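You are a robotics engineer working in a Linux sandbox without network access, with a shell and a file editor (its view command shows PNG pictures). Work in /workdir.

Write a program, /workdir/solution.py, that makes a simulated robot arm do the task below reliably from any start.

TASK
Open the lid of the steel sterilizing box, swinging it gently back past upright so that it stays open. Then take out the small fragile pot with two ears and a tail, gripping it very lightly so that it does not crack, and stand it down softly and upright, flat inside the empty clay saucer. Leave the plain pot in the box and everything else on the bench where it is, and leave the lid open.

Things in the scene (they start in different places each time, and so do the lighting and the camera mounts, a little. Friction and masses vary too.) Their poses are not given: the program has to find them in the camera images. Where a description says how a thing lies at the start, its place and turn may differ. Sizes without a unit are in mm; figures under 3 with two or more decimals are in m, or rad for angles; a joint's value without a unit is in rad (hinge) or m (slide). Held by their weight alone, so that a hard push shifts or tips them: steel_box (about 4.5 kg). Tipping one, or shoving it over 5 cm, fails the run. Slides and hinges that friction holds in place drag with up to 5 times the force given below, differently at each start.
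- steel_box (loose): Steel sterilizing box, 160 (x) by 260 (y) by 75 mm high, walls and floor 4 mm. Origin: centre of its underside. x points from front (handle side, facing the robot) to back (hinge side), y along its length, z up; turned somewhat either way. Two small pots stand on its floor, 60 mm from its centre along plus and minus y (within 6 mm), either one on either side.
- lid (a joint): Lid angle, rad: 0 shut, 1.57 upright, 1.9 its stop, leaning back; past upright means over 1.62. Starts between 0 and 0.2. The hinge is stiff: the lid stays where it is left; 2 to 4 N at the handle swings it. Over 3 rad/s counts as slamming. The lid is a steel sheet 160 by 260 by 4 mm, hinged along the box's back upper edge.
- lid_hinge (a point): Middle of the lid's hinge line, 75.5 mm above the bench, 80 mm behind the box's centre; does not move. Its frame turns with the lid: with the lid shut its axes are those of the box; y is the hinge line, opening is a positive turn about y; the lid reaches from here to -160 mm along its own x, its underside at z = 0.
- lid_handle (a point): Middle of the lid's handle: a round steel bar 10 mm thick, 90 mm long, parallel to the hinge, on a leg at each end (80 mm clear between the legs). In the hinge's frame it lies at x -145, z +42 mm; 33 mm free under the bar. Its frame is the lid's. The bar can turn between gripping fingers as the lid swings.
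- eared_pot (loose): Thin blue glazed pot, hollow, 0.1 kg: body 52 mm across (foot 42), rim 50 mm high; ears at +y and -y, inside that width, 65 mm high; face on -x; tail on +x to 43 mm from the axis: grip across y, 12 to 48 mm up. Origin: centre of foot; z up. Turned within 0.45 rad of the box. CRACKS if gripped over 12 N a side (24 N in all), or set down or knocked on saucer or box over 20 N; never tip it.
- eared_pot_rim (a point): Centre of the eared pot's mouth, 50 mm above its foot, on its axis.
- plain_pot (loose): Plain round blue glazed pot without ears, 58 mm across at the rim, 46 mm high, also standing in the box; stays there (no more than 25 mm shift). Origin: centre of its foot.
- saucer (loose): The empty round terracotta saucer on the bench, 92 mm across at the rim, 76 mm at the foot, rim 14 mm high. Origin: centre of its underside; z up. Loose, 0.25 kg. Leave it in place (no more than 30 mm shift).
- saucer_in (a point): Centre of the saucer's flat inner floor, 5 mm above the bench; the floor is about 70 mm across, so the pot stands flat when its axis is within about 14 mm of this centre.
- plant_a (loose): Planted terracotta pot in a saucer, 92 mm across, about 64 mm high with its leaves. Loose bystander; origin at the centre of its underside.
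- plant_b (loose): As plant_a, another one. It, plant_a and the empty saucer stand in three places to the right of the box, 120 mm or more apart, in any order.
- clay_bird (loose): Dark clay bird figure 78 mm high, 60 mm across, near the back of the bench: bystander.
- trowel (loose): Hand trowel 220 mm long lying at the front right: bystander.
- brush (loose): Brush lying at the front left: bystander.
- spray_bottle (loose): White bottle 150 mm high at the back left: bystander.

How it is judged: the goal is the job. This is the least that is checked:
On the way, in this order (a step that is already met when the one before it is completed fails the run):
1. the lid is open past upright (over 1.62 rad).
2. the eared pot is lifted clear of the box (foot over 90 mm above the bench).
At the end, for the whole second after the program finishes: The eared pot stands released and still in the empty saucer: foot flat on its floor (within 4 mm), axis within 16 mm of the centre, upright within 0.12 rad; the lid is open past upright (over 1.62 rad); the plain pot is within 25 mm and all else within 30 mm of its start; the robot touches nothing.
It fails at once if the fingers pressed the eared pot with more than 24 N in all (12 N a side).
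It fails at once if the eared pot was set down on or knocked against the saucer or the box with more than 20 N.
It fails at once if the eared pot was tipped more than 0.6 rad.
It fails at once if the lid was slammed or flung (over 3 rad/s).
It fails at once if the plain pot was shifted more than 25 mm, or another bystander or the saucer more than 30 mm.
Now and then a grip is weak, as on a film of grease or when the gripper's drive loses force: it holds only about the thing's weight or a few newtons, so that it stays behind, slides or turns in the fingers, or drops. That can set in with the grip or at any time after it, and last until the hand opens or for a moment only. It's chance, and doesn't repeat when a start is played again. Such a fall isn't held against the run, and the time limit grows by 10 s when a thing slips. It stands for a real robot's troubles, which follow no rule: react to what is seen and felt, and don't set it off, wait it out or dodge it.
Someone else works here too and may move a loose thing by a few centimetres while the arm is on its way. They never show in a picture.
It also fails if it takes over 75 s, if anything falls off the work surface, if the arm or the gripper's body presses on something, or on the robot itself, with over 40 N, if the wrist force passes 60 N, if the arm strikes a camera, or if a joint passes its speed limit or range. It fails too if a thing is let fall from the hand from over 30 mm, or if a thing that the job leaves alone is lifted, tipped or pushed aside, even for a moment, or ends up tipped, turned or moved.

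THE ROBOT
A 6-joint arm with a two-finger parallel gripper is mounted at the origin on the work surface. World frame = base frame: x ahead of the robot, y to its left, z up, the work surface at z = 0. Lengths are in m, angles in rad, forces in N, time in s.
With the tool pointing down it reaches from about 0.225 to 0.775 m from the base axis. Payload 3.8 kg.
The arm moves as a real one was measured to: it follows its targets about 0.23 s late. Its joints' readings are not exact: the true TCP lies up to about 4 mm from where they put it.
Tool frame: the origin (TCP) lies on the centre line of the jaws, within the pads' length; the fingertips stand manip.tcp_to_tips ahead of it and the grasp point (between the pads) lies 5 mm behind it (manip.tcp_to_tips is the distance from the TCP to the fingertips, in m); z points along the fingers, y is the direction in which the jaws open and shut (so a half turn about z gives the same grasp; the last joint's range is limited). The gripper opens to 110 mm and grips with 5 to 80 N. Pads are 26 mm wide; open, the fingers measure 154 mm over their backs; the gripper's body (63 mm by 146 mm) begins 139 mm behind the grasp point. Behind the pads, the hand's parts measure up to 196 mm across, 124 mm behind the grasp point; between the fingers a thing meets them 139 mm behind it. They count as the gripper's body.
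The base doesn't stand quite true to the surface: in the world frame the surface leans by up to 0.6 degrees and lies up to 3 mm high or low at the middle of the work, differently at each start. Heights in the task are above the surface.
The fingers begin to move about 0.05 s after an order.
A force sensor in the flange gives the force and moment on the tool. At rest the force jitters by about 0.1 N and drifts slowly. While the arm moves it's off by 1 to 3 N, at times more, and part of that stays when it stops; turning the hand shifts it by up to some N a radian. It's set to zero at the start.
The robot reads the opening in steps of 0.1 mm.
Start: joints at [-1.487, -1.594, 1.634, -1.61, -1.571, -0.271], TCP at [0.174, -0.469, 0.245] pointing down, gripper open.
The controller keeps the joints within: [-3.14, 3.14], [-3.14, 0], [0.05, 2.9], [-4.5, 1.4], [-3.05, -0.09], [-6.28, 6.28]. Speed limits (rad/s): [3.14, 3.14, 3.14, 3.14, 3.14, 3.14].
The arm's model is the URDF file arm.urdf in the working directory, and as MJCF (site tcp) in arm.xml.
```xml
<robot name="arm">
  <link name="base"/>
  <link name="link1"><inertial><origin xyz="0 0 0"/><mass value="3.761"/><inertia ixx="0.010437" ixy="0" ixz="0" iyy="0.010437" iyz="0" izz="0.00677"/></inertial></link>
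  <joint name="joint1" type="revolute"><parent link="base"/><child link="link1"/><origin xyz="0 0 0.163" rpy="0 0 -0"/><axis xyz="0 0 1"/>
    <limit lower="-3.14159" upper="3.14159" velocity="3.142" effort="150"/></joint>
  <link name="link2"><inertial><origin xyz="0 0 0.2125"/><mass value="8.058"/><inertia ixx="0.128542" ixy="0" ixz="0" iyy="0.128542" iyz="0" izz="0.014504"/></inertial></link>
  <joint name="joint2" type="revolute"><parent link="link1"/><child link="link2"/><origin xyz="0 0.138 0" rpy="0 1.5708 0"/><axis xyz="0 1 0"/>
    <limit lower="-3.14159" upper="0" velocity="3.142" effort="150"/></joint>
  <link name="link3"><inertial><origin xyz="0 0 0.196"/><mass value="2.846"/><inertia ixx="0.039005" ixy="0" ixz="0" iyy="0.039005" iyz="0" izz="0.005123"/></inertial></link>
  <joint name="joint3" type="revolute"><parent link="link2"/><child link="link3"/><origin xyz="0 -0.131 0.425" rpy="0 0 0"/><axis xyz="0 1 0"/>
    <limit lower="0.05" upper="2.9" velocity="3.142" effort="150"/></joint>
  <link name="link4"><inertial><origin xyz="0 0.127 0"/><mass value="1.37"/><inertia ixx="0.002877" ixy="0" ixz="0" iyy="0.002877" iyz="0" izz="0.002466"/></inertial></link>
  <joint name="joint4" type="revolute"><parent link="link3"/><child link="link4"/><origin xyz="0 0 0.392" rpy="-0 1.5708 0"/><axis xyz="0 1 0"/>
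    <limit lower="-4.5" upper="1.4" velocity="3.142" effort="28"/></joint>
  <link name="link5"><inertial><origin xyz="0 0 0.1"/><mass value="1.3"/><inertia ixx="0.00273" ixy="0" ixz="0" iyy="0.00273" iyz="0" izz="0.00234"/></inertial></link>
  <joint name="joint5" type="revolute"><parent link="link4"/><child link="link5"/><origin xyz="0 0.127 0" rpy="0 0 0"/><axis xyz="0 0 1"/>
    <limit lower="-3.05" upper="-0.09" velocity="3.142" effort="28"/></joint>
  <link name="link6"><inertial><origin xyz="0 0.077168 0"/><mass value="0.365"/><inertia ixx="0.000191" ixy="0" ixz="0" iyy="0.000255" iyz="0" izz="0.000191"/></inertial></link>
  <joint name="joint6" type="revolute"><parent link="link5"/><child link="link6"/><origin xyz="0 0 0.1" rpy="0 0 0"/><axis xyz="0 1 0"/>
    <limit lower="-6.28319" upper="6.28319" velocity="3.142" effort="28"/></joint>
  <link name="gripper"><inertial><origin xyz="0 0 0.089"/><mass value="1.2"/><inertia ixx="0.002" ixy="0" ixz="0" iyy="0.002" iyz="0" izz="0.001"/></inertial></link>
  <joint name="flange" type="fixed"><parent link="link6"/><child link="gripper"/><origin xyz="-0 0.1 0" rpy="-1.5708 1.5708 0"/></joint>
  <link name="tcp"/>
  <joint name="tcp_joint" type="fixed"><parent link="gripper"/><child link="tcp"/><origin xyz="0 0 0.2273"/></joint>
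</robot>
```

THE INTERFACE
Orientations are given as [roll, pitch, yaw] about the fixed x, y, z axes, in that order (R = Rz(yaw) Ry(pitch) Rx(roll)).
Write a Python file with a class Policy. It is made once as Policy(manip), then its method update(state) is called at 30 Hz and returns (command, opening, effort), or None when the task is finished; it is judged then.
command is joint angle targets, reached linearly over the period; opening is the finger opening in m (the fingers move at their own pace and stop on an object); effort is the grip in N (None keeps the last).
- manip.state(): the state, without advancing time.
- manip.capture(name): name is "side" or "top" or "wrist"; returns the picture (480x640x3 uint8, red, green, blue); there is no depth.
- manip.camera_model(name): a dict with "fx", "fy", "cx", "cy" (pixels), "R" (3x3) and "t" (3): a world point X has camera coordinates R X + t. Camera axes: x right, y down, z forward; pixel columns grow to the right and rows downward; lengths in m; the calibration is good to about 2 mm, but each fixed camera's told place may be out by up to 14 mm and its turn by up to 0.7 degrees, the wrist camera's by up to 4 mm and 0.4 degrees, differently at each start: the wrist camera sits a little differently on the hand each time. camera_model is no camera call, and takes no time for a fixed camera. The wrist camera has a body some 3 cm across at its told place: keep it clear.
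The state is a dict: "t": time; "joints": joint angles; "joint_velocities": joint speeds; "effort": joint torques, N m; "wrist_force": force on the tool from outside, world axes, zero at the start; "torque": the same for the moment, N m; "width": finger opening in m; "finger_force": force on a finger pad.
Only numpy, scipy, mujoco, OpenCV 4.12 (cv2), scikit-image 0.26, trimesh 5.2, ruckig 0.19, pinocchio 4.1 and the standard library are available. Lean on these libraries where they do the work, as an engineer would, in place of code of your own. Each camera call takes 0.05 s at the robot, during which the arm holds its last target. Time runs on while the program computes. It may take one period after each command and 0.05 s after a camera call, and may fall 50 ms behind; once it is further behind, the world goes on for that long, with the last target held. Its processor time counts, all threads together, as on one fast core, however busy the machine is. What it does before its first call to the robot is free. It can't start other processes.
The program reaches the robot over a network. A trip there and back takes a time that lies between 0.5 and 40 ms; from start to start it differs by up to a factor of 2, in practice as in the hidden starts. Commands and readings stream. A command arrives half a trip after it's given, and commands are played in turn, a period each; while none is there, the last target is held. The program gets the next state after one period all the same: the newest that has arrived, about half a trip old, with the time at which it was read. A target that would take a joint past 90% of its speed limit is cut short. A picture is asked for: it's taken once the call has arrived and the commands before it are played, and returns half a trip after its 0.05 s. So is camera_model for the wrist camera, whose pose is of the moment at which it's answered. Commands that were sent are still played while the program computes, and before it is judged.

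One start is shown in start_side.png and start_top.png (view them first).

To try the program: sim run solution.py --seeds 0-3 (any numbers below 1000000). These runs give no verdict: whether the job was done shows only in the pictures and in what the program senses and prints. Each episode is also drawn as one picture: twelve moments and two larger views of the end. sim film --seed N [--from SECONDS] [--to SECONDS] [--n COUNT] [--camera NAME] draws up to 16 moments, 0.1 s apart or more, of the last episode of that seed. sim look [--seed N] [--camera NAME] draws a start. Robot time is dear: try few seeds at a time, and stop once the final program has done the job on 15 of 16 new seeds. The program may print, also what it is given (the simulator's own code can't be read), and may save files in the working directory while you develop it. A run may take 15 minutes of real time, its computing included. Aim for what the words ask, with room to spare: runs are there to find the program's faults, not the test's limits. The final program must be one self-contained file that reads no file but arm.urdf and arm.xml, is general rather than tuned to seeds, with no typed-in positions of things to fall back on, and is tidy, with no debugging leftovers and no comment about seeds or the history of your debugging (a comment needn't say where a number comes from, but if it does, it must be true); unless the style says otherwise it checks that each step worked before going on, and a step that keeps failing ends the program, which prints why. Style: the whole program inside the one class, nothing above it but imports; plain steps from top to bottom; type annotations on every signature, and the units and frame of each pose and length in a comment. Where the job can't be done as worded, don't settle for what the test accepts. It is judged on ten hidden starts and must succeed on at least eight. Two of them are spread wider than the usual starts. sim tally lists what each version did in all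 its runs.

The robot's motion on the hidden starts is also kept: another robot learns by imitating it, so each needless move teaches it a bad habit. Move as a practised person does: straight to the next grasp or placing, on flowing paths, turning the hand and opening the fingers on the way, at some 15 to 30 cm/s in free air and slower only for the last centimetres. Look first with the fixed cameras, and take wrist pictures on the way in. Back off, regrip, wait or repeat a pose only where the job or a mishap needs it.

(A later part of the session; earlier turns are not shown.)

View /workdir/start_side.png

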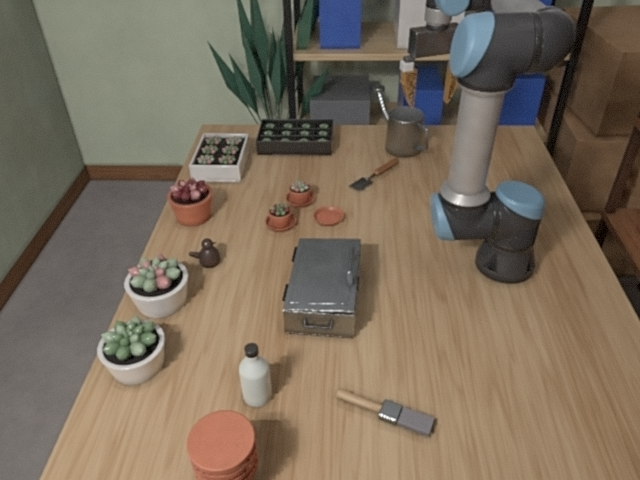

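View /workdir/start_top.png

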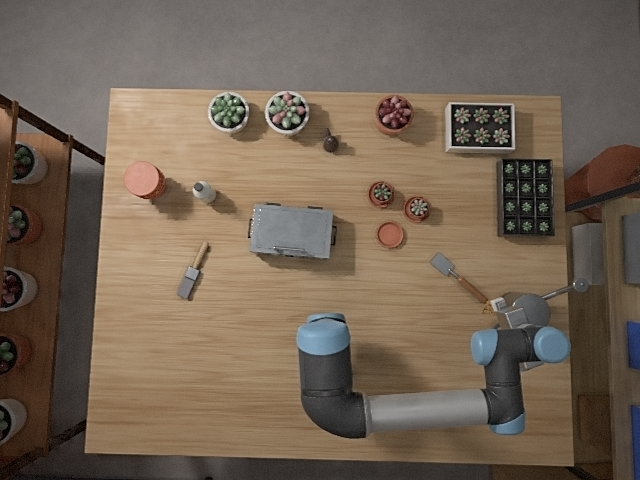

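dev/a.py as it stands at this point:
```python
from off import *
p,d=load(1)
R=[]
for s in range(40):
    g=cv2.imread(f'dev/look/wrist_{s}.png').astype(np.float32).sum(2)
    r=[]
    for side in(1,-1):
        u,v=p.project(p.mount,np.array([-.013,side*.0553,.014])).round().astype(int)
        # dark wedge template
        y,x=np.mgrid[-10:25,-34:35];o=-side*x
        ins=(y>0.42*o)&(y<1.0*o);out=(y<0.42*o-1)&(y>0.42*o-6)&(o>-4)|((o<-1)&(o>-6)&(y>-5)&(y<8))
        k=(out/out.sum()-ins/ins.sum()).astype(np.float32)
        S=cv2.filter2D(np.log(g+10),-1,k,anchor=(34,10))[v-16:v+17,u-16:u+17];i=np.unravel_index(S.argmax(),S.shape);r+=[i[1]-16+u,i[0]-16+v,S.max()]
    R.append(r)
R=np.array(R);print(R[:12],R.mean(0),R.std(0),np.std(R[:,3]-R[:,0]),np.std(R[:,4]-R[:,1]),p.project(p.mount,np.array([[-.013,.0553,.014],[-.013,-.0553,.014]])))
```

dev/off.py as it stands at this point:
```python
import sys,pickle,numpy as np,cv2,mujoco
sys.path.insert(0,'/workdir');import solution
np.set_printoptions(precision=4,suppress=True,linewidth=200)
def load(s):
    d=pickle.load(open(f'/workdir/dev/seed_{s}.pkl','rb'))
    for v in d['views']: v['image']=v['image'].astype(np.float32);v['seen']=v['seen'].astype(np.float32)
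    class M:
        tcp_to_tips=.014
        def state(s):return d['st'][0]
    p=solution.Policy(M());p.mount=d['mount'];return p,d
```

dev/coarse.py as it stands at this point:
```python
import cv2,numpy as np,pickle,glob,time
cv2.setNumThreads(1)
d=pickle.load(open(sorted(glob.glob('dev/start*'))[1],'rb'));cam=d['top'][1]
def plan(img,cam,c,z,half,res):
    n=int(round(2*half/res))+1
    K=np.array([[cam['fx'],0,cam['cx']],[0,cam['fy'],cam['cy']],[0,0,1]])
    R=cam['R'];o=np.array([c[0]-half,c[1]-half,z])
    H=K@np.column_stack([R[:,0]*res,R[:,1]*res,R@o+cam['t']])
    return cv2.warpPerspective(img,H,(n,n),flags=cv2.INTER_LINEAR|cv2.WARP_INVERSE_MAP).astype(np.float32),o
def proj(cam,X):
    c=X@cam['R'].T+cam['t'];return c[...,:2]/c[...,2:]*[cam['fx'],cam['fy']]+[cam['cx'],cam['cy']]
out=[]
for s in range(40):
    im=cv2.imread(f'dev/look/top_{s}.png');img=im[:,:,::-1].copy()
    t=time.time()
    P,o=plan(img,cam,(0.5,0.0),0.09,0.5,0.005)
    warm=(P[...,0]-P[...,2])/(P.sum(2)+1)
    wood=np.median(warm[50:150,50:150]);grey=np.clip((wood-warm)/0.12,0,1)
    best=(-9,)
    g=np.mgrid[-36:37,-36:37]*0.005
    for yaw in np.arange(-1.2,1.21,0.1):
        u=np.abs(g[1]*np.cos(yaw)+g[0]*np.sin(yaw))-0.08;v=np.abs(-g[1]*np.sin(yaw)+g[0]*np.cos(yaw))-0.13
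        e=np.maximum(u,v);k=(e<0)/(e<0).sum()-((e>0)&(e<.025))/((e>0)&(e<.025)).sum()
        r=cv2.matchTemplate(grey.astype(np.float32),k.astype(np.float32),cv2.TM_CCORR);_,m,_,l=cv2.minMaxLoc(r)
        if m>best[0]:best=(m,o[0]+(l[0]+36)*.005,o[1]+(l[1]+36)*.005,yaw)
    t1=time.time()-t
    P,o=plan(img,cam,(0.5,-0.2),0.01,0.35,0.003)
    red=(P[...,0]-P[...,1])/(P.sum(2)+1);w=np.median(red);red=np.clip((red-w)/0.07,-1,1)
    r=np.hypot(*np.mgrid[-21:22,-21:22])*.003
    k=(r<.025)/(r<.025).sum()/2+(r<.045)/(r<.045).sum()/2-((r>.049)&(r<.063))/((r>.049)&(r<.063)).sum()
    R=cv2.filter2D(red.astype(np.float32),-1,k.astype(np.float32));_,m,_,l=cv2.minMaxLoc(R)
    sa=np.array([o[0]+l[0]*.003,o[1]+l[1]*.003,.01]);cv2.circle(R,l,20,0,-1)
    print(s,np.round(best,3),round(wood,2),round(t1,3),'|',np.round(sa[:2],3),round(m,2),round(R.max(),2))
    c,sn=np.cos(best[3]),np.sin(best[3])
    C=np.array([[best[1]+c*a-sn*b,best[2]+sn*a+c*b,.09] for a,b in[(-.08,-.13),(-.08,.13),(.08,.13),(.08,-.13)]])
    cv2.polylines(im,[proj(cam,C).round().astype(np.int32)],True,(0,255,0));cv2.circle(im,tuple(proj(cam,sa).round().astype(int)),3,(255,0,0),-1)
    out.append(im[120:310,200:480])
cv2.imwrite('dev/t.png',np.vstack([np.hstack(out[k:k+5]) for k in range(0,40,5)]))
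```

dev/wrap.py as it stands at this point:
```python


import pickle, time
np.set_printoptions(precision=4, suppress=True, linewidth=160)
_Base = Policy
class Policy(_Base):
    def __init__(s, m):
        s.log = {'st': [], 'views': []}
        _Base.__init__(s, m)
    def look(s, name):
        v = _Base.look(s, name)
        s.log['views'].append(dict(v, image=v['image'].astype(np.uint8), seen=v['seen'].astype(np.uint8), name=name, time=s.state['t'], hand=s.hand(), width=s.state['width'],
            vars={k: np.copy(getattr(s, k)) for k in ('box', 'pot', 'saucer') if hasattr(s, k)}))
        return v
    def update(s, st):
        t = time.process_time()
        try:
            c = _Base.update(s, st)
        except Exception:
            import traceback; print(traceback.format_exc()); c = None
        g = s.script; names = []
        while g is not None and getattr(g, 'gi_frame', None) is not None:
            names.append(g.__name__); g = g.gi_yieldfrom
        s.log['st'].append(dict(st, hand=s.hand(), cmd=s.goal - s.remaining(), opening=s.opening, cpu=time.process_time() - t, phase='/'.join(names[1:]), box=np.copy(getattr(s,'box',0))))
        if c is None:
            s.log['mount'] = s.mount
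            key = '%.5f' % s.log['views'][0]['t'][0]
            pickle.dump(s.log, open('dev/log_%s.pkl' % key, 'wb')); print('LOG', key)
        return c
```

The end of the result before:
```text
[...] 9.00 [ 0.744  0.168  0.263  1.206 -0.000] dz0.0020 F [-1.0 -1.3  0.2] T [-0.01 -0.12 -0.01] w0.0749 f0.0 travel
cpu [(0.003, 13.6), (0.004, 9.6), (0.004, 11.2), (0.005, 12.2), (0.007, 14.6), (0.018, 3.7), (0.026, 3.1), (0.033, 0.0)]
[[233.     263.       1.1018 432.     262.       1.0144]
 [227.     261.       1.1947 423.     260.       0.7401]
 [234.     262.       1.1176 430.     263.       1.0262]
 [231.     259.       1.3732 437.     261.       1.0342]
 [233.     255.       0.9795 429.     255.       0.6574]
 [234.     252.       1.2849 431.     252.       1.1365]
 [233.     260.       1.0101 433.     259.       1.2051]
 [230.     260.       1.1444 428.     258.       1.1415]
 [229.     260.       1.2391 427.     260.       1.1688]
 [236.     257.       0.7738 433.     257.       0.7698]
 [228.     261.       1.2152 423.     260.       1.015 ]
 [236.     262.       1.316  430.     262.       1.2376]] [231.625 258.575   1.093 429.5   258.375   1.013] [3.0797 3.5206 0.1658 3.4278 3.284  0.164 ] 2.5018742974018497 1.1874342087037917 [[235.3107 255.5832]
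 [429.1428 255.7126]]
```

```bash
cd /workdir; cat > solution.py <<'E'
from typing import Any, Callable, Generator, Iterator, Optional

import cv2
import mujoco
import numpy as np
import ruckig
from scipy.optimize import least_squares
from scipy.spatial.transform import Rotation


class Policy:
    """Opens the steel box, takes out the eared pot and stands it in the empty saucer.

    Lengths are in m, angles in rad, forces in N, times in s. World frame = robot base frame.
      hand pose: [x, y, z, yaw, lean]: the TCP in the world, the heading of the tool's x axis,
                 and the turn about that axis away from pointing straight down.
      box:       [x, y, z, yaw, lid angle]: the centre of its underside in the world.
      pot:       [x, y, z, yaw]: the centre of its foot in the world, and the heading of its tail.
      saucer:    [x, y, z]: the centre of its underside in the world.
      view:      a camera model (world to camera) with its "image" and a mask "seen" of the free pixels.
    The steps are generators: each `yield` lets one control period pass.
    """

    PERIOD = 1 / 30                              # s
    TRIES = 4                                    # of one step, before giving up
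    FAST, SLOW, TOUCH = 0.28, 0.09, 0.02         # m/s: free air, last centimetres, feeling for the saucer
    UP = np.array([0.0, 0.0, 1.0, 0.0, 0.0])     # a hand pose's step along world z

    HINGE = np.array([0.080, 0.0, 0.0755])       # m, box frame
    BAR = np.array([-0.145, 0.0, 0.042])         # m, lid frame: middle of the handle
    LID_OPEN, UPRIGHT = 1.77, 1.62               # rad: lid angle aimed at, and the least that is past upright
    BAR_DEPTH = 0.022                            # m, from the fingertips up to the gripped bar
    BAR_GRIP = 30.0                              # N

    POT_RADIUS, POT_RIM = 0.026, 0.050           # m, pot frame: radius and height of its rim
    POT_TIPS = 0.018                             # m, pot frame: height of the fingertips in the grip
    POT_OPENING = 0.066                          # m, leaves room between a finger and the box's end wall
    POT_GRIP = 6.0                               # N
    CARRY = 0.120                                # m, height of the carried pot's foot above the bench
    BOX_FLOOR, SAUCER_FLOOR = 0.004, 0.005       # m, above the bench
    SAUCER_RADIUS, SAUCER_RIM = 0.046, 0.013     # m, saucer frame: radius and height of its outer edge

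    def __init__(self, manip: Any) -> None:
        cv2.setNumThreads(1)
        self.manip = manip
        self.model = mujoco.MjModel.from_xml_path("arm.xml")
        self.data = mujoco.MjData(self.model)
        self.tips = manip.tcp_to_tips                  # m, tool z of the fingertips
        self.state = manip.state()
        self.joints = np.array(self.state["joints"])   # rad, the last command
        self.goal = self.hand()                        # hand pose at which all strokes under way end
        self.strokes: list[tuple] = []
        self.clock = 0.0                               # s of commands sent
        self.opening, self.effort = 0.110, self.BAR_GRIP
        self.held: Optional[np.ndarray] = None         # m, tool frame: centre of the gripped pot's rim
        self.script = self.job()

    def update(self, state: dict) -> Optional[tuple[np.ndarray, float, float]]:
        self.state = state
        try:
            next(self.script)
        except StopIteration:
            return None
        except RuntimeError as reason:
            print(f"Stopped: {reason}.")
            return None
        self.clock += self.PERIOD
        self.joints = self.inverse(self.goal - self.remaining(), 3)
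        return self.joints, self.opening, self.effort

    # ------------------------------------------------------------------ the job

    def job(self) -> Iterator[None]:
        self.survey()
        yield from self.insist(self.open_lid, "the lid would not open")
        yield from self.insist(self.move_pot, "the pot could not be stood in the saucer")
        print("Done: the lid is open and the eared pot stands in the saucer.")

    def insist(self, step: Callable[[], Generator[None, None, str]], failure: str) -> Iterator[None]:
        """Runs a step until it reports no mishap."""
        for _ in range(self.TRIES):
            mishap = yield from step()
            if not mishap:
                return
            print(f"At {self.state['t']:.1f} s {mishap}.")
        yield from self.settle()
        raise RuntimeError(failure)

    def survey(self) -> None:
        """Finds the box and the saucer roughly from above, and sets the wrist camera true to the fingers."""
        top = self.look("top")
        middle = np.array([0.5, 0.0, 0.0])   # m, world: middle of the arm's reach, about which to search
        self.box = self.search_box(top, np.r_[middle, 0.0, 0.1], 0.38, 1.2)
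        self.saucer = self.search_saucer(top, np.r_[middle[0], self.box[1] - 0.42, 0.0], 0.36)
        if self.saucer is None:
            raise RuntimeError("there is no empty saucer to be seen")
        self.pot: Optional[np.ndarray] = None
        self.calibrate_wrist()

    def open_lid(self) -> Generator[None, None, str]:
        # Come in above the handle and correct the aim from wrist pictures on the way down.
        self.head_for(self.handle_pose(0.0) + 0.11 * self.UP, self.FAST)
        yield from self.travel(0.01)
        self.find_box(self.look("wrist"))
        self.opening = 0.050 if self.box[4] < 0.3 else 0.028   # a raised lid leaves the front finger less room
        yield from self.home_in(lambda: self.handle_pose(0.0), self.find_box, 0.04)
        if not (yield from self.descend(self.handle_pose(0.0), self.SLOW, 12.0)):
            yield from self.withdraw(self.opening, 0.06)
            return "a finger met something on the way to the handle"

        rest = self.state["wrist_force"]
        yield from self.grip(0.0, self.BAR_GRIP, 0.25)
        if not self.has_bar():
            yield from self.withdraw(0.028, 0.06)
            return "the fingers missed the handle"

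        if not (yield from self.swing_lid(rest)):
            yield from self.withdraw(max(self.state["width"] + 0.006, 0.016), 0.06)
            return "the handle slipped from the fingers"

        # Let go, rise over the lid's edge and turn towards the pots, checking the lid on the way.
        yield from self.withdraw(0.016, 0.06)
        self.head_for(np.r_[self.box[:3] + [0.0, 0.0, 0.26], self.box[3], 0.0], self.FAST)
        yield from self.travel(0.12)
        self.opening = self.POT_OPENING
        yield from self.travel(0.03)
        self.overview = self.look("wrist")
        self.find_box(self.overview)
        return "" if self.box[4] > self.UPRIGHT + 0.03 else "the lid was not past upright"

    def swing_lid(self, rest: np.ndarray) -> Generator[None, None, bool]:
        """Leads the bar round the hinge, yielding to forces across its path. rest: N, world, force before the grip."""
        start, lean = self.box[4], self.final_lean()
        profile = self.profile(max(self.LID_OPEN - start, 0.01), 1.0, 2.0)
        give = np.zeros(3)   # m, lid frame: how far the hand has yielded
        radial = self.BAR / np.linalg.norm(self.BAR)
        for t in np.arange(0.0, profile.duration + 0.25, self.PERIOD):
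            turned = profile.at_time(t)[0][0]
            force = Rotation.from_euler("yz", [self.angle_at_hand(self.BAR_DEPTH), self.box[3]]).inv().apply(
                self.state["wrist_force"] - rest)
            for axis in (radial, np.array([0.0, 1.0, 0.0])):
                excess = force @ axis - np.clip(force @ axis, -2.0, 2.0)
                give = np.clip(give + 0.0004 * self.PERIOD * excess * axis, -0.008, 0.008)
            self.box[4] = start + turned
            self.goal = self.handle_pose(lean * turned / max(self.LID_OPEN - start, 0.5))
            self.goal[:3] += Rotation.from_euler("yz", self.box[[4, 3]]).apply(give)
            yield
            if not self.has_bar():
                # The bar has either left by the fingertips or is prying the jaws apart.
                angle = self.angle_at_hand(0.0)
                yield from self.settle()
                if self.state["width"] > 0.004:
                    angle = self.angle_at_hand(self.BAR_DEPTH) - (self.state["width"] / 2) / 0.151
                self.box[4] = max(angle, start)
                return False
        return True

    def move_pot(self) -> Generator[None, None, str]:
        # Tell the pots apart from above, then come down on the eared one.
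        self.find_pot(self.overview, 0.11)
        yaw = self.free_yaw(self.pot_pose(self.pot[3]), self.pot[3] + np.array([0.0, np.pi]))
        turn = yaw - self.pot[3]
        yield from self.home_in(lambda: self.pot_pose(self.pot[3] + turn), self.find_box_and_pot, 0.065)
        if not (yield from self.descend(self.pot_pose(self.pot[3] + turn), self.SLOW, 8.0)):
            yield from self.look_again(self.pot)
            return "a finger met something on the way to the pot"

        yield from self.grip(0.030, self.POT_GRIP, 0.06)
        self.gripped = self.state["width"]
        if abs(self.gripped - 2 * self.POT_RADIUS) > 0.007:
            yield from self.look_again(self.pot)
            return "the fingers missed the pot"
        rotation, place = self.forward(self.state["joints"])
        self.held = (self.pot[:3] + [0.0, 0.0, self.POT_RIM] - place) @ rotation * [1, 0, 1]

        mishap = yield from self.carry_pot()
        if mishap:
            yield from self.look_again(self.hand())
            return mishap

        # Let go, rise, and see that the pot stands in the saucer.
        yield from self.withdraw(self.POT_OPENING + 0.004, 0.09)
        yield from self.settle()
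        self.pot[:3] = self.saucer + [0.0, 0.0, self.SAUCER_FLOOR]
        self.overview = self.look("wrist")
        self.find_pot(self.overview, 0.06)
        print("final", self.pot[:2] - self.saucer[:2])
        return "" if np.linalg.norm(self.pot[:2] - self.saucer[:2]) < 0.012 else "the pot stood off the saucer's middle"

    def carry_pot(self) -> Generator[None, None, str]:
        """Lifts the gripped pot, takes it round the lid and sets it down in the saucer."""
        picked = self.goal.copy()
        self.head_for(picked + (self.CARRY - self.BOX_FLOOR) * self.UP, 0.2)
        yield from self.travel(0.02)
        sunk = self.pot_sunk(self.look("wrist")) if self.has_pot() else 0.0
        if not self.has_pot():
            return "the pot slipped from the fingers"
        if sunk > 0.008:
            yield from self.set_down(picked, sunk)
            return "the pot slid in the fingers and was put back"

        yaw = self.free_yaw(self.saucer_pose(picked[3]), picked[3] + np.arange(-1.6, 1.61, 0.1))
        for waypoint in self.route(self.saucer_pose(yaw) + (self.CARRY - self.SAUCER_FLOOR) * self.UP):
            self.head_for(waypoint, 0.25)
            yield from self.travel(0.03)
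        if self.has_pot():
            self.find_saucer(self.look("wrist"))
            yaw = self.free_yaw(self.saucer_pose(yaw), yaw + np.arange(-1.6, 1.61, 0.1))
            view = yield from self.home_in(lambda: self.saucer_pose(yaw), self.find_saucer, 0.045)
        if not self.has_pot():
            return "the pot slipped from the fingers"
        if not (yield from self.set_down(self.saucer_pose(yaw), self.pot_sunk(view))):
            return "the saucer was not felt under the pot"
        return ""

    def set_down(self, pose: np.ndarray, sunk: float) -> Generator[None, None, bool]:
        """Lowers the pot until it is felt to stand. pose: hand pose expected then; sunk: m it has slid in the grip."""
        self.head_for(pose + (0.009 + sunk) * self.UP, self.SLOW)
        yield from self.travel(0.002)
        return not (yield from self.descend(pose - 0.012 * self.UP, self.TOUCH, 2.5))

    def look_again(self, where: np.ndarray) -> Iterator[None]:
        """After a mishap: lets go and takes a new overview above `where` (m, world)."""
        self.goal, self.strokes = self.goal - self.remaining(), []
        yield from self.withdraw(self.POT_OPENING, max(0.20 - self.goal[2], 0.0))
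        yield from self.settle()
        self.pot[:2] = where[:2]
        self.overview = self.look("wrist")

    # ------------------------------------------------------------------ hand poses and clearances

    def handle_pose(self, lean: float) -> np.ndarray:
        """Hand pose that grips the bar, jaws across it, camera on the box's right."""
        pose = np.r_[self.lid_to_world(self.box, self.BAR), self.box[3] + np.pi / 2, lean]
        pose[:3] += (self.BAR_DEPTH - self.tips) * self.rotation(pose)[:, 2]
        return pose

    def pot_pose(self, yaw: float) -> np.ndarray:
        """Hand pose that grips the pot."""
        return np.r_[self.pot[:3] + [0.0, 0.0, self.POT_TIPS + self.tips], yaw, 0.0]

    def saucer_pose(self, yaw: float) -> np.ndarray:
        """Hand pose at which the gripped pot stands in the saucer."""
        return np.r_[self.saucer + [0.0, 0.0, self.SAUCER_FLOOR + self.POT_TIPS + self.tips], yaw, 0.0]

    def angle_at_hand(self, depth: float) -> float:
        """Lid angle that puts the bar `depth` m behind the fingertips."""
        rotation, place = self.forward(self.state["joints"])
        x, _, z = self.in_box(place + (self.tips - depth) * rotation[:, 2]) - self.HINGE
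        return np.arctan2(z, -x) - np.arctan2(self.BAR[2], -self.BAR[0])

    def final_lean(self) -> float:
        """The hand leans back with the lid as far as the arm can still reach to withdraw from the open lid."""
        bar = self.lid_to_world(np.r_[self.box[:4], self.LID_OPEN], self.BAR)
        for lean in (0.2, 0.1, 0.0, -0.1, -0.2, -0.3):
            pose = np.r_[bar, self.box[3] + np.pi / 2, lean]
            pose[:3] -= 0.06 * self.rotation(pose)[:, 2]
            joints = self.inverse(pose, 15)
            if joints[2] > 0.45 and np.linalg.norm(self.forward(joints)[1] - pose[:3]) < 0.001:
                return lean
        raise RuntimeError("the open lid's handle would be out of reach")

    def clearance(self, pose: np.ndarray) -> float:
        """Least distance (m) from the fingers, hand, camera and a gripped pot to the lid and the box's walls."""
        half = self.POT_OPENING / 2
        outline = [(0.013, half, self.tips), (0.013, half + 0.010, -0.012), (0.013, half + 0.020, -0.040),
                   (0.015, half + 0.035, -0.085), (0.032, 0.098, -0.129), (0.032, 0.098, -0.170),
                   (0.032, 0.050, -0.140), (0.043, 0.0, 0.0)]   # m, tool frame, mirrored in x and y
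        points = [(sx * x, sy * y, z) for x, y, z in outline for sx in (1, -1) for sy in (1, -1)]
        points += [-self.mount["t"] @ self.mount["R"] + [-0.02, y, 0.02] for y in (-0.02, 0.02)]
        in_box = self.in_box(np.array(points) @ self.rotation(pose).T + pose[:3])
        in_lid = Rotation.from_euler("y", -self.box[4]).apply(in_box - self.HINGE)
        blocks = [(in_lid, (-0.080, 0.0, 0.002), (0.080, 0.130, 0.004)),      # centres and half sizes
                  (in_lid, (-0.145, 0.0, 0.025), (0.005, 0.045, 0.025)),
                  (np.abs(in_box), (0.078, 0.0, 0.0), (0.002, 0.130, 0.075)),
                  (np.abs(in_box), (0.0, 0.128, 0.0), (0.080, 0.002, 0.075)),
                  (np.abs(in_box), (0.0, 0.143, 0.0), (0.035, 0.013, 0.060))]
        return min(np.linalg.norm(np.maximum(np.abs(p - centre) - size, 0), axis=1).min() for p, centre, size in blocks)

    def free_yaw(self, pose: np.ndarray, yaws: np.ndarray) -> float:
        """Of the given yaws, the one nearest the hand's own that leaves room all the way down to the pose."""
        yaws = self.goal[3] + (yaws - self.goal[3] + np.pi) % (2 * np.pi) - np.pi
        best, best_room = 0.0, -1.0
        for yaw in sorted(yaws, key=lambda yaw: abs(yaw - self.goal[3])):
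            room = min(self.clearance(np.r_[pose[:2], pose[2] + rise, yaw, 0.0]) for rise in (0.0, 0.025, 0.05))
            if room > best_room + 0.003:
                best, best_room = yaw, room
            if room > 0.025:
                break
        return best

    def route(self, end: np.ndarray) -> list[np.ndarray]:
        """Hand poses that lead to `end` at its height: straight, or round the right end of the open lid."""
        corners = [np.r_[self.box_to_world(np.array([x, -0.215, 0.0]))[:2], end[2:]] for x in (0.015, 0.19)]
        for count in range(3):
            poses = [self.goal, *corners[:count], end]
            path = np.vstack([np.linspace(a, b, 12) for a, b in zip(poses, poses[1:])])
            x, y, _ = self.in_box(path[:, :3]).T
            gap = np.hypot(np.maximum(np.abs(x - 0.125) - 0.035, 0), np.maximum(np.abs(y) - 0.13, 0))
            if gap.min() > min(0.070, gap[0] - 0.002, gap[-1] - 0.002):
                break
        return poses[1:]

    # ------------------------------------------------------------------ gripping and guarded moves

    def has_bar(self) -> bool:
        return 0.004 < self.state["width"] < 0.014

    def has_pot(self) -> bool:
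        return abs(self.state["width"] - self.gripped) < 0.006

    def grip(self, opening: float, force: float, speed: float) -> Iterator[None]:
        """Closes towards `opening` (m) at `speed` (m/s) until the fingers press with `force` (N) or have arrived."""
        self.effort = force
        widths = []
        while len(widths) < 6 or np.ptp(widths[-3:]) > 0.0003:
            self.opening = max(self.opening - speed * self.PERIOD, opening)
            yield
            widths.append(self.state["width"])
        self.opening = opening

    def withdraw(self, opening: float, distance: float) -> Iterator[None]:
        """Opens the fingers to `opening` (m) and backs `distance` m out along them."""
        self.opening, self.held = opening, None
        yield from self.wait(0.1)
        self.head_for(self.goal - np.r_[distance * self.rotation(self.goal)[:, 2], 0.0, 0.0], self.FAST)
        yield from self.travel(0.012)

    def home_in(self, pose: Callable[[], np.ndarray], find: Callable[[dict], None],
                height: float) -> Generator[None, None, dict]:
        """Comes down to `height` m above a thing's hand pose, following it if it was moved. Returns the last view."""
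        for _ in range(self.TRIES):
            aim = pose()
            self.head_for(aim + height * self.UP, self.FAST)
            yield from self.travel(0.012)
            view = self.look("wrist")
            find(view)
            if np.linalg.norm(pose()[:2] - aim[:2]) < 0.008:
                return view
        raise RuntimeError("the thing to be reached does not keep still")

    def descend(self, pose: np.ndarray, speed: float, limit: float) -> Generator[None, None, bool]:
        """Moves to a hand pose; stops short and returns False when pushed up by over `limit` N."""
        self.head_for(pose, speed)
        forces = [self.state["wrist_force"][2]]
        for _ in self.settle():
            yield
            forces.append(self.state["wrist_force"][2])
            if np.mean(forces[-2:]) - np.median(forces) > limit:
                self.goal, self.strokes = np.r_[self.hand()[:3], pose[3:]], []
                return False
        return True

    # ------------------------------------------------------------------ motion

    def profile(self, length: float, speed: float, acceleration: float) -> ruckig.Trajectory:
        """A jerk-limited run from rest to rest over `length` (m or rad)."""
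        request, profile = ruckig.InputParameter(1), ruckig.Trajectory(1)
        request.current_position, request.target_position = [0.0], [length]
        request.max_velocity, request.max_acceleration, request.max_jerk = [speed], [acceleration], [8 * acceleration]
        ruckig.Ruckig(1).calculate(request, profile)
        return profile

    def length(self, move: np.ndarray) -> float:
        """Length (m) of a step in hand pose, with turns counted as arcs."""
        return max(np.linalg.norm(move[:3]), 0.15 * abs(move[3]), 0.4 * abs(move[4]))

    def head_for(self, pose: np.ndarray, speed: float) -> None:
        """Adds a straight stroke to a hand pose. Strokes that overlap in time add up to a rounded path."""
        move = pose - self.goal
        length = self.length(move)
        if length > 1e-5:
            self.strokes.append((self.clock, self.profile(length, speed, 0.7), move, length))
            self.goal = pose.copy()

    def remaining(self) -> np.ndarray:
        """The step in hand pose that the strokes under way have yet to make."""
        self.strokes = [stroke for stroke in self.strokes if self.clock < stroke[0] + stroke[1].duration]
        return sum((move * (1 - profile.at_time(self.clock - start)[0][0] / length)
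                    for start, profile, move, length in self.strokes), np.zeros(5))

    def travel(self, within: float) -> Iterator[None]:
        """Runs until the command is within `within` m of the goal."""
        yield
        while self.length(self.remaining()) > within:
            yield

    def settle(self) -> Iterator[None]:
        """Runs until the arm itself, which follows late, has reached the goal."""
        yield from self.travel(0.0)
        for _ in range(15):
            if np.linalg.norm((self.hand() - self.goal)[:3]) < 0.003:
                return
            yield

    def wait(self, seconds: float) -> Iterator[None]:
        for _ in range(round(seconds / self.PERIOD)):
            yield

    # ------------------------------------------------------------------ kinematics and frames

    def forward(self, joints: np.ndarray) -> tuple[np.ndarray, np.ndarray]:
        """The tool's rotation and the TCP's place (m) in the world."""
        self.data.qpos[:] = joints
        mujoco.mj_kinematics(self.model, self.data)
        return self.data.site("tcp").xmat.reshape(3, 3).copy(), self.data.site("tcp").xpos.copy()

    def inverse(self, pose: np.ndarray, steps: int) -> np.ndarray:
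        """Joint angles for a hand pose, by damped Newton steps from the last command."""
        joints, wanted, jacobian = self.joints, self.rotation(pose), np.zeros((6, 6))
        for _ in range(steps):
            rotation, place = self.forward(joints)
            mujoco.mj_comPos(self.model, self.data)
            mujoco.mj_jacSite(self.model, self.data, jacobian[:3], jacobian[3:], 0)
            error = np.r_[pose[:3] - place, Rotation.from_matrix(wanted @ rotation.T).as_rotvec()]
            step = jacobian.T @ np.linalg.solve(jacobian @ jacobian.T + 1e-5 * np.eye(6), error)
            joints = joints + step / max(1.0, np.abs(step).max() / 0.3)
        return joints

    def rotation(self, pose: np.ndarray) -> np.ndarray:
        """The tool's rotation in the world at a hand pose."""
        return Rotation.from_euler("xz", [np.pi + pose[4], pose[3]]).as_matrix()

    def hand(self) -> np.ndarray:
        """The hand pose as read from the joints."""
        rotation, place = self.forward(self.state["joints"])
        lean, _, yaw = Rotation.from_matrix(rotation * [1, -1, -1]).as_euler("xyz")
        return np.r_[place, yaw, lean]

    def in_box(self, points: np.ndarray) -> np.ndarray:
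        """World points (m) in the box frame."""
        return Rotation.from_euler("z", -self.box[3]).apply(points - self.box[:3])

    def box_to_world(self, points: np.ndarray) -> np.ndarray:
        """Box-frame points (m) in the world."""
        return Rotation.from_euler("z", self.box[3]).apply(points) + self.box[:3]

    def lid_to_world(self, box: np.ndarray, points: np.ndarray, swings: Any = 1.0) -> np.ndarray:
        """Lid-frame points (m) in the world; those whose `swings` is 0 stay as if the lid were shut."""
        x, y, z = points.T
        cos, sin = np.cos(box[4] * swings), np.sin(box[4] * swings)
        in_box = np.stack([cos * x + sin * z, y, cos * z - sin * x], -1) + self.HINGE
        return Rotation.from_euler("z", box[3]).apply(in_box) + box[:3]

    # ------------------------------------------------------------------ pictures

    def calibrate_wrist(self) -> None:
        """Sets the camera model in the tool frame, shifted sideways to agree with the fingertips in a picture."""
        told = self.manip.camera_model("wrist")
        rotation, place = self.forward(self.state["joints"])
        self.mount = dict(told, R=told["R"] @ rotation, t=told["R"] @ place + told["t"])
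        light = np.log(self.look("wrist")["image"].sum(-1) + 10)
        rows, columns = np.mgrid[-24:25, -34:35]
        shifts = []
        for side in (1, -1):
            tip = np.array([-0.013, side * self.state["width"] / 2, self.tips])   # m, tool frame: near corner
            outward = -side * columns
            wedge = (rows > 0.42 * outward) & (rows < outward)                    # the finger's dark ribbed side
            beside = ((rows < 0.42 * outward - 1) & (rows > 0.42 * outward - 6) & (outward > -4)
                      | (outward < -1) & (outward > -6) & (rows > -5) & (rows < 8))
            u, v = self.project(self.mount, tip)
            patch = cv2.getRectSubPix(light, (69 + 24, 49 + 28), (u, v))
            score = cv2.matchTemplate(patch, (beside / beside.sum() - wedge / wedge.sum()).astype(np.float32), cv2.TM_CCORR)
            depth = (self.mount["R"] @ tip + self.mount["t"])[2]
            shifts.append((cv2.minMaxLoc(score)[3][0] - 12) * depth / self.mount["fx"])
        print("shifts", np.array(shifts))
        self.mount["t"] = self.mount["t"] + [np.clip(np.mean(shifts), -0.005, 0.005), 0.0, 0.0]

    def look(self, name: str) -> dict:
        """Takes a view. A wrist view is placed by the joints at the start of the call's 0.05 s."""
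        before = self.manip.state()
        image = self.manip.capture(name).astype(np.float32)
        seen = np.ones(image.shape[:2], np.float32)
        if name != "wrist":
            return dict(self.manip.camera_model(name), image=image, seen=seen)
        self.state = after = self.manip.state()
        share = 1 - 0.05 / max(after["t"] - before["t"], 0.05)
        rotation, place = self.forward((1 - share) * before["joints"] + share * after["joints"])
        seen[-18:] = 0   # the gripper's body
        for side in (1, -1):
            y = min(before["width"], after["width"]) / 2 - 0.002
            finger = np.array([(-0.016, y, self.tips + 0.002), (0.016, y, self.tips + 0.002), (0.02, y, -0.13),
                               (-0.018, y + 0.01, self.tips), (-0.018, y + 0.065, -0.12), (0.03, y + 0.12, -0.12)])
            pixels = self.project(self.mount, finger * [1, side, 1])
            cv2.fillConvexPoly(seen, cv2.convexHull(pixels.astype(np.int32)), 0)
        turn = self.mount["R"] @ rotation.T
        return dict(self.mount, R=turn, t=self.mount["t"] - turn @ place, image=image, seen=seen)

    def project(self, view: dict, points: np.ndarray) -> np.ndarray:
        """Pixels of points (m) given in the frame that the view's model starts from."""
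        local = points @ view["R"].T + view["t"]
        return local[..., :2] / local[..., 2:] * [view["fx"], view["fy"]] + [view["cx"], view["cy"]]

    def sample(self, view: dict, pixels: np.ndarray) -> tuple[np.ndarray, np.ndarray]:
        """Colours at a 2-D array of pixels, and which of them are in free view."""
        pixels = pixels.astype(np.float32)
        return (cv2.remap(view["image"], pixels, None, cv2.INTER_LINEAR) + 1,
                cv2.remap(view["seen"], pixels, None, cv2.INTER_LINEAR) > 0.99)

    def grid(self, centre: np.ndarray, half: float, step: float) -> np.ndarray:
        """A level square of points (m) about `centre`."""
        count = round(half / step)
        x, y = np.mgrid[-count:count + 1, -count:count + 1] * step
        return np.dstack([x, y, 0 * x]) + centre

    def rings(self, centre: np.ndarray, radii: np.ndarray, count: int) -> np.ndarray:
        """Points (m) on level circles about `centre`, indexed by angle from +x and by radius."""
        angles = np.arange(count) * 2 * np.pi / count
        return centre + np.c_[np.cos(angles), np.sin(angles), 0 * angles][:, None] * radii[:, None]

    def warmth(self, colour: np.ndarray) -> np.ndarray:
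        """High on wood, near zero on steel."""
        return (colour[..., 0] - colour[..., 2]) / (colour.sum(-1) + 30)

    def blueness(self, colour: np.ndarray) -> np.ndarray:
        """High on the pots' glaze; the same for steel and wood."""
        return np.maximum(-self.warmth(colour), -0.02)

    def redness(self, colour: np.ndarray) -> np.ndarray:
        """Higher on terracotta than on wood."""
        return (colour[..., 0] - 1.5 * colour[..., 1] + 0.5 * colour[..., 2]) / (colour.sum(-1) + 30)

    # ------------------------------------------------------------------ finding the box

    def search_box(self, view: dict, guess: np.ndarray, reach: float, turn: float) -> np.ndarray:
        """The box whose outline best covers a grey patch, within `reach` m and `turn` rad of the guess."""
        points = self.grid(guess[:3] + [0.0, 0.0, 0.085], reach + 0.18, 0.005)
        colour, seen = self.sample(view, self.project(view, points))
        warmth = self.warmth(colour)
        grey = (np.clip(3 - 5 * warmth / np.percentile(warmth[seen], 75), -1, 1) * seen).astype(np.float32)
        patch = self.grid(np.zeros(3), 0.18, 0.005)
        best, box = -np.inf, guess.copy()
        for yaw in guess[3] + np.arange(-turn, turn + 0.01, 0.1):
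            outside = (np.abs(patch @ Rotation.from_euler("z", yaw).as_matrix())[..., :2] - [0.08, 0.13]).max(-1)
            template = (outside < 0).astype(np.float32) - 1.5 * ((outside > 0) & (outside < 0.025)).astype(np.float32)
            _, score, _, (column, row) = cv2.minMaxLoc(cv2.matchTemplate(grey, template, cv2.TM_CCORR))
            if score > best:
                best, box[:2], box[3] = score, points[row + len(patch) // 2, column + len(patch) // 2, :2], yaw
        return box

    def fit_box(self, view: dict, guess: np.ndarray) -> tuple[float, np.ndarray]:
        """Fits the edges of the lid and of the box's rim to a view. Returns the share that match, and the box."""
        uncovered = min(-0.16 * np.cos(guess[4]), 0.0)
        edges = [((-0.16, -0.13), (-0.16, 0.13), (-1, 0), 1),   # m, lid frame: from, to, outwards, swings
                 ((-0.16, -0.13), (0.0, -0.13), (0, -1), 1), ((-0.16, 0.13), (0.0, 0.13), (0, 1), 1)]
        if guess[4] < 1.2:
            edges += [((0.0, -0.13), (0.0, 0.13), (1, 0), 1)]
        if guess[4] > 0.5:
            edges += [((-0.16, -0.13), (-0.16, 0.13), (-1, 0), 0),
                      ((-0.16, -0.13), (uncovered, -0.13), (0, -1), 0), ((-0.16, 0.13), (uncovered, 0.13), (0, 1), 0)]
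        rows = [(*point, 0.004 * swings, *outwards, 0.0, swings) for a, b, outwards, swings in edges
                for point in np.linspace(a, b, 2 + round(np.hypot(*np.subtract(a, b)) / 0.009))[1:-1]]
        points, outwards, swings = np.array(rows)[:, :3], np.array(rows)[:, 3:6], np.array(rows)[:, 6]

        def pixels(box: np.ndarray, offset: Any = 0.0) -> np.ndarray:
            return self.project(view, self.lid_to_world(box, points + offset, swings))

        def misfit(box: np.ndarray) -> np.ndarray:
            return np.r_[np.sum((pixels(box) - found) * normals, 1)[good], box[2] / 0.003, (box[4] - guess[4]) / 0.1]

        box = guess
        for span in (16, 7, 3):   # pixels searched on each side of an edge
            at = pixels(box)
            normals = (pixels(box, 0.001 * outwards[:, [1, 0, 2]]) - at)[:, ::-1] * [1, -1]
            normals *= np.sign(np.sum((pixels(box, 0.001 * outwards) - at) * normals, 1, keepdims=True))
            normals /= np.linalg.norm(normals, axis=1, keepdims=True) + 1e-9
            colour, seen = self.sample(view, at[:, None] + np.arange(-span - 2, span + 3)[:, None] * normals[:, None])
            warmth, light = self.warmth(colour), np.log(colour.sum(-1))
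            edge = 10 * (warmth[:, 4:] - warmth[:, :-4]) + np.abs(light[:, 3:-1] - light[:, 1:-3])
            good = seen.all(1) & (edge.max(1) > 0.3)
            found = at + normals * (edge.argmax(1) - span)[:, None]
            box = least_squares(misfit, box, loss="cauchy", f_scale=span / 3, x_scale=[1, 1, 1, 8, 8], max_nfev=8).x
        return np.sum(np.abs(misfit(box)[:-2]) < 2) / max(seen.all(1).sum(), 40), box

    def find_box(self, view: dict, needed: bool = True) -> None:
        """Updates the box from a wrist view: first where it was, else wherever it has got to."""
        match, box = self.fit_box(view, self.box)
        if match < 0.85:
            for start in (self.search_box(view, self.box, 0.07, 0.3), self.box):
                for change in (0.0, -0.12, 0.12, -0.25, 0.25):
                    if match < 0.85 and (change == 0.0 or needed):
                        guess = np.r_[start[:4], max(start[4] + change, 0.0)]
                        match, box = max((match, box), self.fit_box(view, guess), key=lambda fit: fit[0])
        print("%.2f box" % self.state["t"], box, round(match, 2))
        if match > 0.55:
            self.box = box
        elif needed:
            raise RuntimeError("the box's outline is not to be made out")

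    # ------------------------------------------------------------------ finding the pot and the saucer

    def fit_circle(self, view: dict, centre: np.ndarray, radius: float,
                   tint: Callable[[np.ndarray], np.ndarray]) -> tuple[float, np.ndarray]:
        """Fits a level circle (m) to where a tint ends. Returns the share of its seen edge that matches, and its centre."""
        for span in (0.008, 0.003):
            points = self.rings(centre, radius + np.arange(-span - 0.001, span + 0.0011, 0.0005), 64)
            colour, seen = self.sample(view, self.project(view, points))
            drop = tint(colour)[:, :-4] - tint(colour)[:, 4:]
            found = points[np.arange(64), drop.argmax(1) + 2, :2][seen.all(1) & (drop.max(1) > 0.012)]
            if len(found) < 10:
                return 0.0, centre
            fit = least_squares(lambda c: np.r_[np.linalg.norm(found - c[:2], axis=1) - c[2], 2 * (c[2] - radius)],
                                np.r_[centre[:2], radius], loss="cauchy", f_scale=span / 4, max_nfev=10)
            centre, radius = np.r_[fit.x[:2], centre[2]], fit.x[2]
        self.last_radius = radius
        return np.sum(np.abs(fit.fun[:-1]) < 0.0015) / max(seen.all(1).sum(), 20), centre

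    def find_pot(self, view: dict, reach: float) -> None:
        """Updates the pot: the blue ring with a tail, within `reach` m of where it was (at first, of the box's middle)."""
        around = self.box if self.pot is None else self.pot
        points = self.grid(np.r_[around[:2], self.box[2] + self.BOX_FLOOR + self.POT_RIM], reach + 0.036, 0.002)
        colour, seen = self.sample(view, self.project(view, points))
        distance = np.linalg.norm(self.grid(np.zeros(3), 0.036, 0.002), axis=-1)
        disc, ring = distance < self.POT_RADIUS, (distance > 0.029) & (distance < 0.036)
        template = (disc / disc.sum() - ring / ring.sum()).astype(np.float32)
        score = cv2.matchTemplate(self.blueness(colour) * seen, template, cv2.TM_CCORR)
        candidates = []
        for _ in range(2):
            _, blue, _, (column, row) = cv2.minMaxLoc(score)
            cv2.circle(score, (column, row), 22, -1.0, -1)
            match, rim = self.fit_circle(view, points[row + 18, column + 18], self.POT_RADIUS, self.blueness)
            if blue > 0.025 and match > 0.5:
                # The tail is a narrow blue spot 38 mm from the axis, 31 mm above the foot.
                spots = self.rings(rim - [0.0, 0.0, self.POT_RIM - 0.031], np.arange(0.036, 0.042, 0.001), 120)
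                tint, free = self.sample(view, self.project(view, spots))
                around = np.convolve(np.tile(self.blueness(tint).mean(1), 3), np.ones(3) / 3, "same")[120:240]
                tail = (around - np.maximum(np.roll(around, 6), np.roll(around, -6))) * free.all(1)
                candidates.append((tail.max() / blue, np.r_[rim - [0.0, 0.0, self.POT_RIM], tail.argmax() * np.pi / 60]))
                print("%.2f  cand" % self.state["t"], candidates[-1][1], "blue %.3f match %.2f tail %.2f r %.4f" % (blue, match, candidates[-1][0], self.last_radius))
        tail, pot = max(candidates, key=lambda candidate: candidate[0], default=(0.0, None))
        if tail > 0.2:
            self.pot = pot
        elif self.pot is not None and candidates and np.linalg.norm(pot[:2] - self.pot[:2]) < 0.015:
            self.pot[:3] = pot[:3]   # the tail is hidden, but the pot is where it was
        else:
            raise RuntimeError("the eared pot is not to be seen standing upright")
        self.pot[3] = self.goal[3] + (self.pot[3] - self.goal[3] + np.pi) % (2 * np.pi) - np.pi

    def find_box_and_pot(self, view: dict) -> None:
        self.find_box(view, needed=False)
        self.find_pot(view, 0.06)

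    def pot_sunk(self, view: dict) -> float:
        """How far (m) the pot has slid out along the fingers, by where its rim shows in a wrist view."""
        match, rim = self.fit_circle(dict(view, R=self.mount["R"], t=self.mount["t"]), self.held, self.POT_RADIUS, self.blueness)
        print("%.2f held" % self.state["t"], rim - self.held, round(match, 2), round(self.last_radius, 4))
        lens = -self.mount["t"] @ self.mount["R"]
        slid = (self.held[2] - lens[2]) * (self.held[0] - rim[0]) / (rim[0] - lens[0])
        return float(np.clip(slid, 0.0, 0.03)) if match > 0.5 else 0.03

    def search_saucer(self, view: dict, guess: np.ndarray, reach: float) -> Optional[np.ndarray]:
        """The even terracotta disc within `reach` m of the guess and within the arm's reach, if there is one."""
        points = self.grid(np.r_[guess[:2], self.box[2] + self.SAUCER_RIM], reach + 0.063, 0.003)
        colour, seen = self.sample(view, self.project(view, points))
        red = self.redness(colour)
        red = np.clip((red - np.median(red[seen])) / 0.06, 0, 1)
        light = np.log(colour.sum(-1))
        rough = np.abs(light - cv2.blur(light, (5, 5)))
        distance = np.linalg.norm(self.grid(np.zeros(3), 0.063, 0.003), axis=-1)

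        def mean(values: np.ndarray, inner: float, outer: float) -> np.ndarray:
            zone = ((distance >= inner) & (distance < outer)).astype(np.float32)
            total, count = (cv2.filter2D(layer.astype(np.float32), -1, zone) for layer in (values * seen, seen))
            return total / np.maximum(count, 0.25 * zone.sum())

        score = (mean(red, 0.0, 0.028) + mean(red, 0.028, 0.045)) / 2 - mean(red, 0.049, 0.063) - 3 * mean(rough, 0.0, 0.028)
        score[(np.linalg.norm(points[..., :2], axis=-1) > 0.80) | (np.abs(points - guess)[..., :2].max(-1) > reach)] = 0
        _, best, _, (column, row) = cv2.minMaxLoc(score)
        cv2.circle(score, (column, row), 18, 0.0, -1)
        print("saucer score %.2f %.2f" % (best, score.max()))
        return points[row, column] - [0.0, 0.0, self.SAUCER_RIM] if best > 0.3 else None

    def find_saucer(self, view: dict) -> None:
        """Updates the saucer from a wrist view, looking past the gripped pot."""
        view = dict(view, seen=view["seen"].copy())
        body = np.vstack([self.rings(self.held + [0.0, 0.0, depth], np.array([0.032]), 16)[:, 0] for depth in (0.0, 0.045)])
        cv2.fillConvexPoly(view["seen"], cv2.convexHull(self.project(self.mount, body).astype(np.int32)), 0)
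        rough = self.search_saucer(view, self.saucer, 0.09)
        if rough is None:
            raise RuntimeError("the empty saucer is not to be seen")
        match, rim = self.fit_circle(view, rough + [0.0, 0.0, self.SAUCER_RIM], self.SAUCER_RADIUS, self.redness)
        self.saucer = rim - [0.0, 0.0, self.SAUCER_RIM] if match > 0.5 else rough
        print("%.2f saucer" % self.state["t"], rough, self.saucer, round(match, 2), round(self.last_radius, 4))
E
sed -i "s/if hasattr(s, k)/if getattr(s, k, None) is not None/; s/for k in ('box', 'pot', 'saucer')/for k in ('box', 'pot', 'saucer', 'held')/" dev/wrap.py
cat > dev/a.py <<'E'
from off import *
import time
for s in (1,2):
    p,d=load(s);V=d['views'];p.box=p.search_box(V[0],np.array([.5,0,0,0,.1]),.38,1.2);print(p.box)
    p.find_box(V[1]);p.find_box(V[2]);t=time.time();print(p.final_lean(),time.time()-t);p.box[4]=1.78;p.goal[3]=p.box[3]
    for v in V[-7:-1]:
        p.pot=None;t=time.time();p.find_box(v);t1=time.time();p.find_pot(v,.11);print('   t',round(t1-t,3),round(time.time()-t1,3))
p,d=load(1);v0=d['views'][0]
for s in range(40):
    v=dict(v0,image=cv2.imread(f'dev/look/top_{s}.png')[:,:,::-1].astype(np.float32));p.box=p.search_box(v,np.array([.5,0,0,0,.1]),.38,1.2)
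    print(s,p.box[[0,1,3]],end=' ');print('      ',p.search_saucer(v,np.array([.5,p.box[1]-.42,0]),.36)[:2])
E
python dev/a.py | awk '/saucer score/{printf "%s", $0; next}1'
```

```text
[0.425 0.29  0.    0.7   0.1  ]
0.00 box [ 0.4419  0.2786 -0.0005  0.6728  0.1407] 0.87
0.00 box [0.4406 0.2781 0.0018 0.6726 0.1744] 0.99
0.2 0.0013365745544433594
0.00 box [0.4504 0.2778 0.0032 0.6705 1.7532] 0.84
0.00  cand [0.4125 0.3214 0.0072 5.7596] blue 0.068 match 0.84 tail 0.02 r 0.0248
0.00  cand [0.4902 0.2297 0.0072 0.5236] blue 0.065 match 0.55 tail 0.65 r 0.0234
   t 0.129 0.011
0.00 box [0.45   0.2762 0.0026 0.6745 1.7571] 0.96
0.00  cand [0.4884 0.2261 0.0066 0.576 ] blue 0.072 match 0.64 tail 0.76 r 0.0239
0.00  cand [0.4116 0.318  0.0066 1.5184] blue 0.072 match 0.66 tail 0.02 r 0.0259
   t 0.01 0.011
0.00 box [ 0.4489  0.277  -0.002   0.671   1.5071] 0.85
0.00  cand [0.4923 0.2257 0.002  5.8119] blue 0.110 match 0.75 tail 0.04 r 0.0222
0.00  cand [0.4107 0.3191 0.002  0.8378] blue 0.082 match 0.75 tail 0.11 r 0.0266
Traceback (most recent call last):
  File "/workdir/dev/a.py", line 7, in <module>
    p.pot=None;t=time.time();p.find_box(v);t1=time.time();p.find_pot(v,.11);print('   t',round(t1-t,3),round(time.time()-t1,3))
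                                                          ~~~~~~~~~~^^^^^^^
  File "/workdir/solution.py", line 636, in find_pot
    raise RuntimeError("the eared pot is not to be seen standing upright")
RuntimeError: the eared pot is not to be seen standing upright
```

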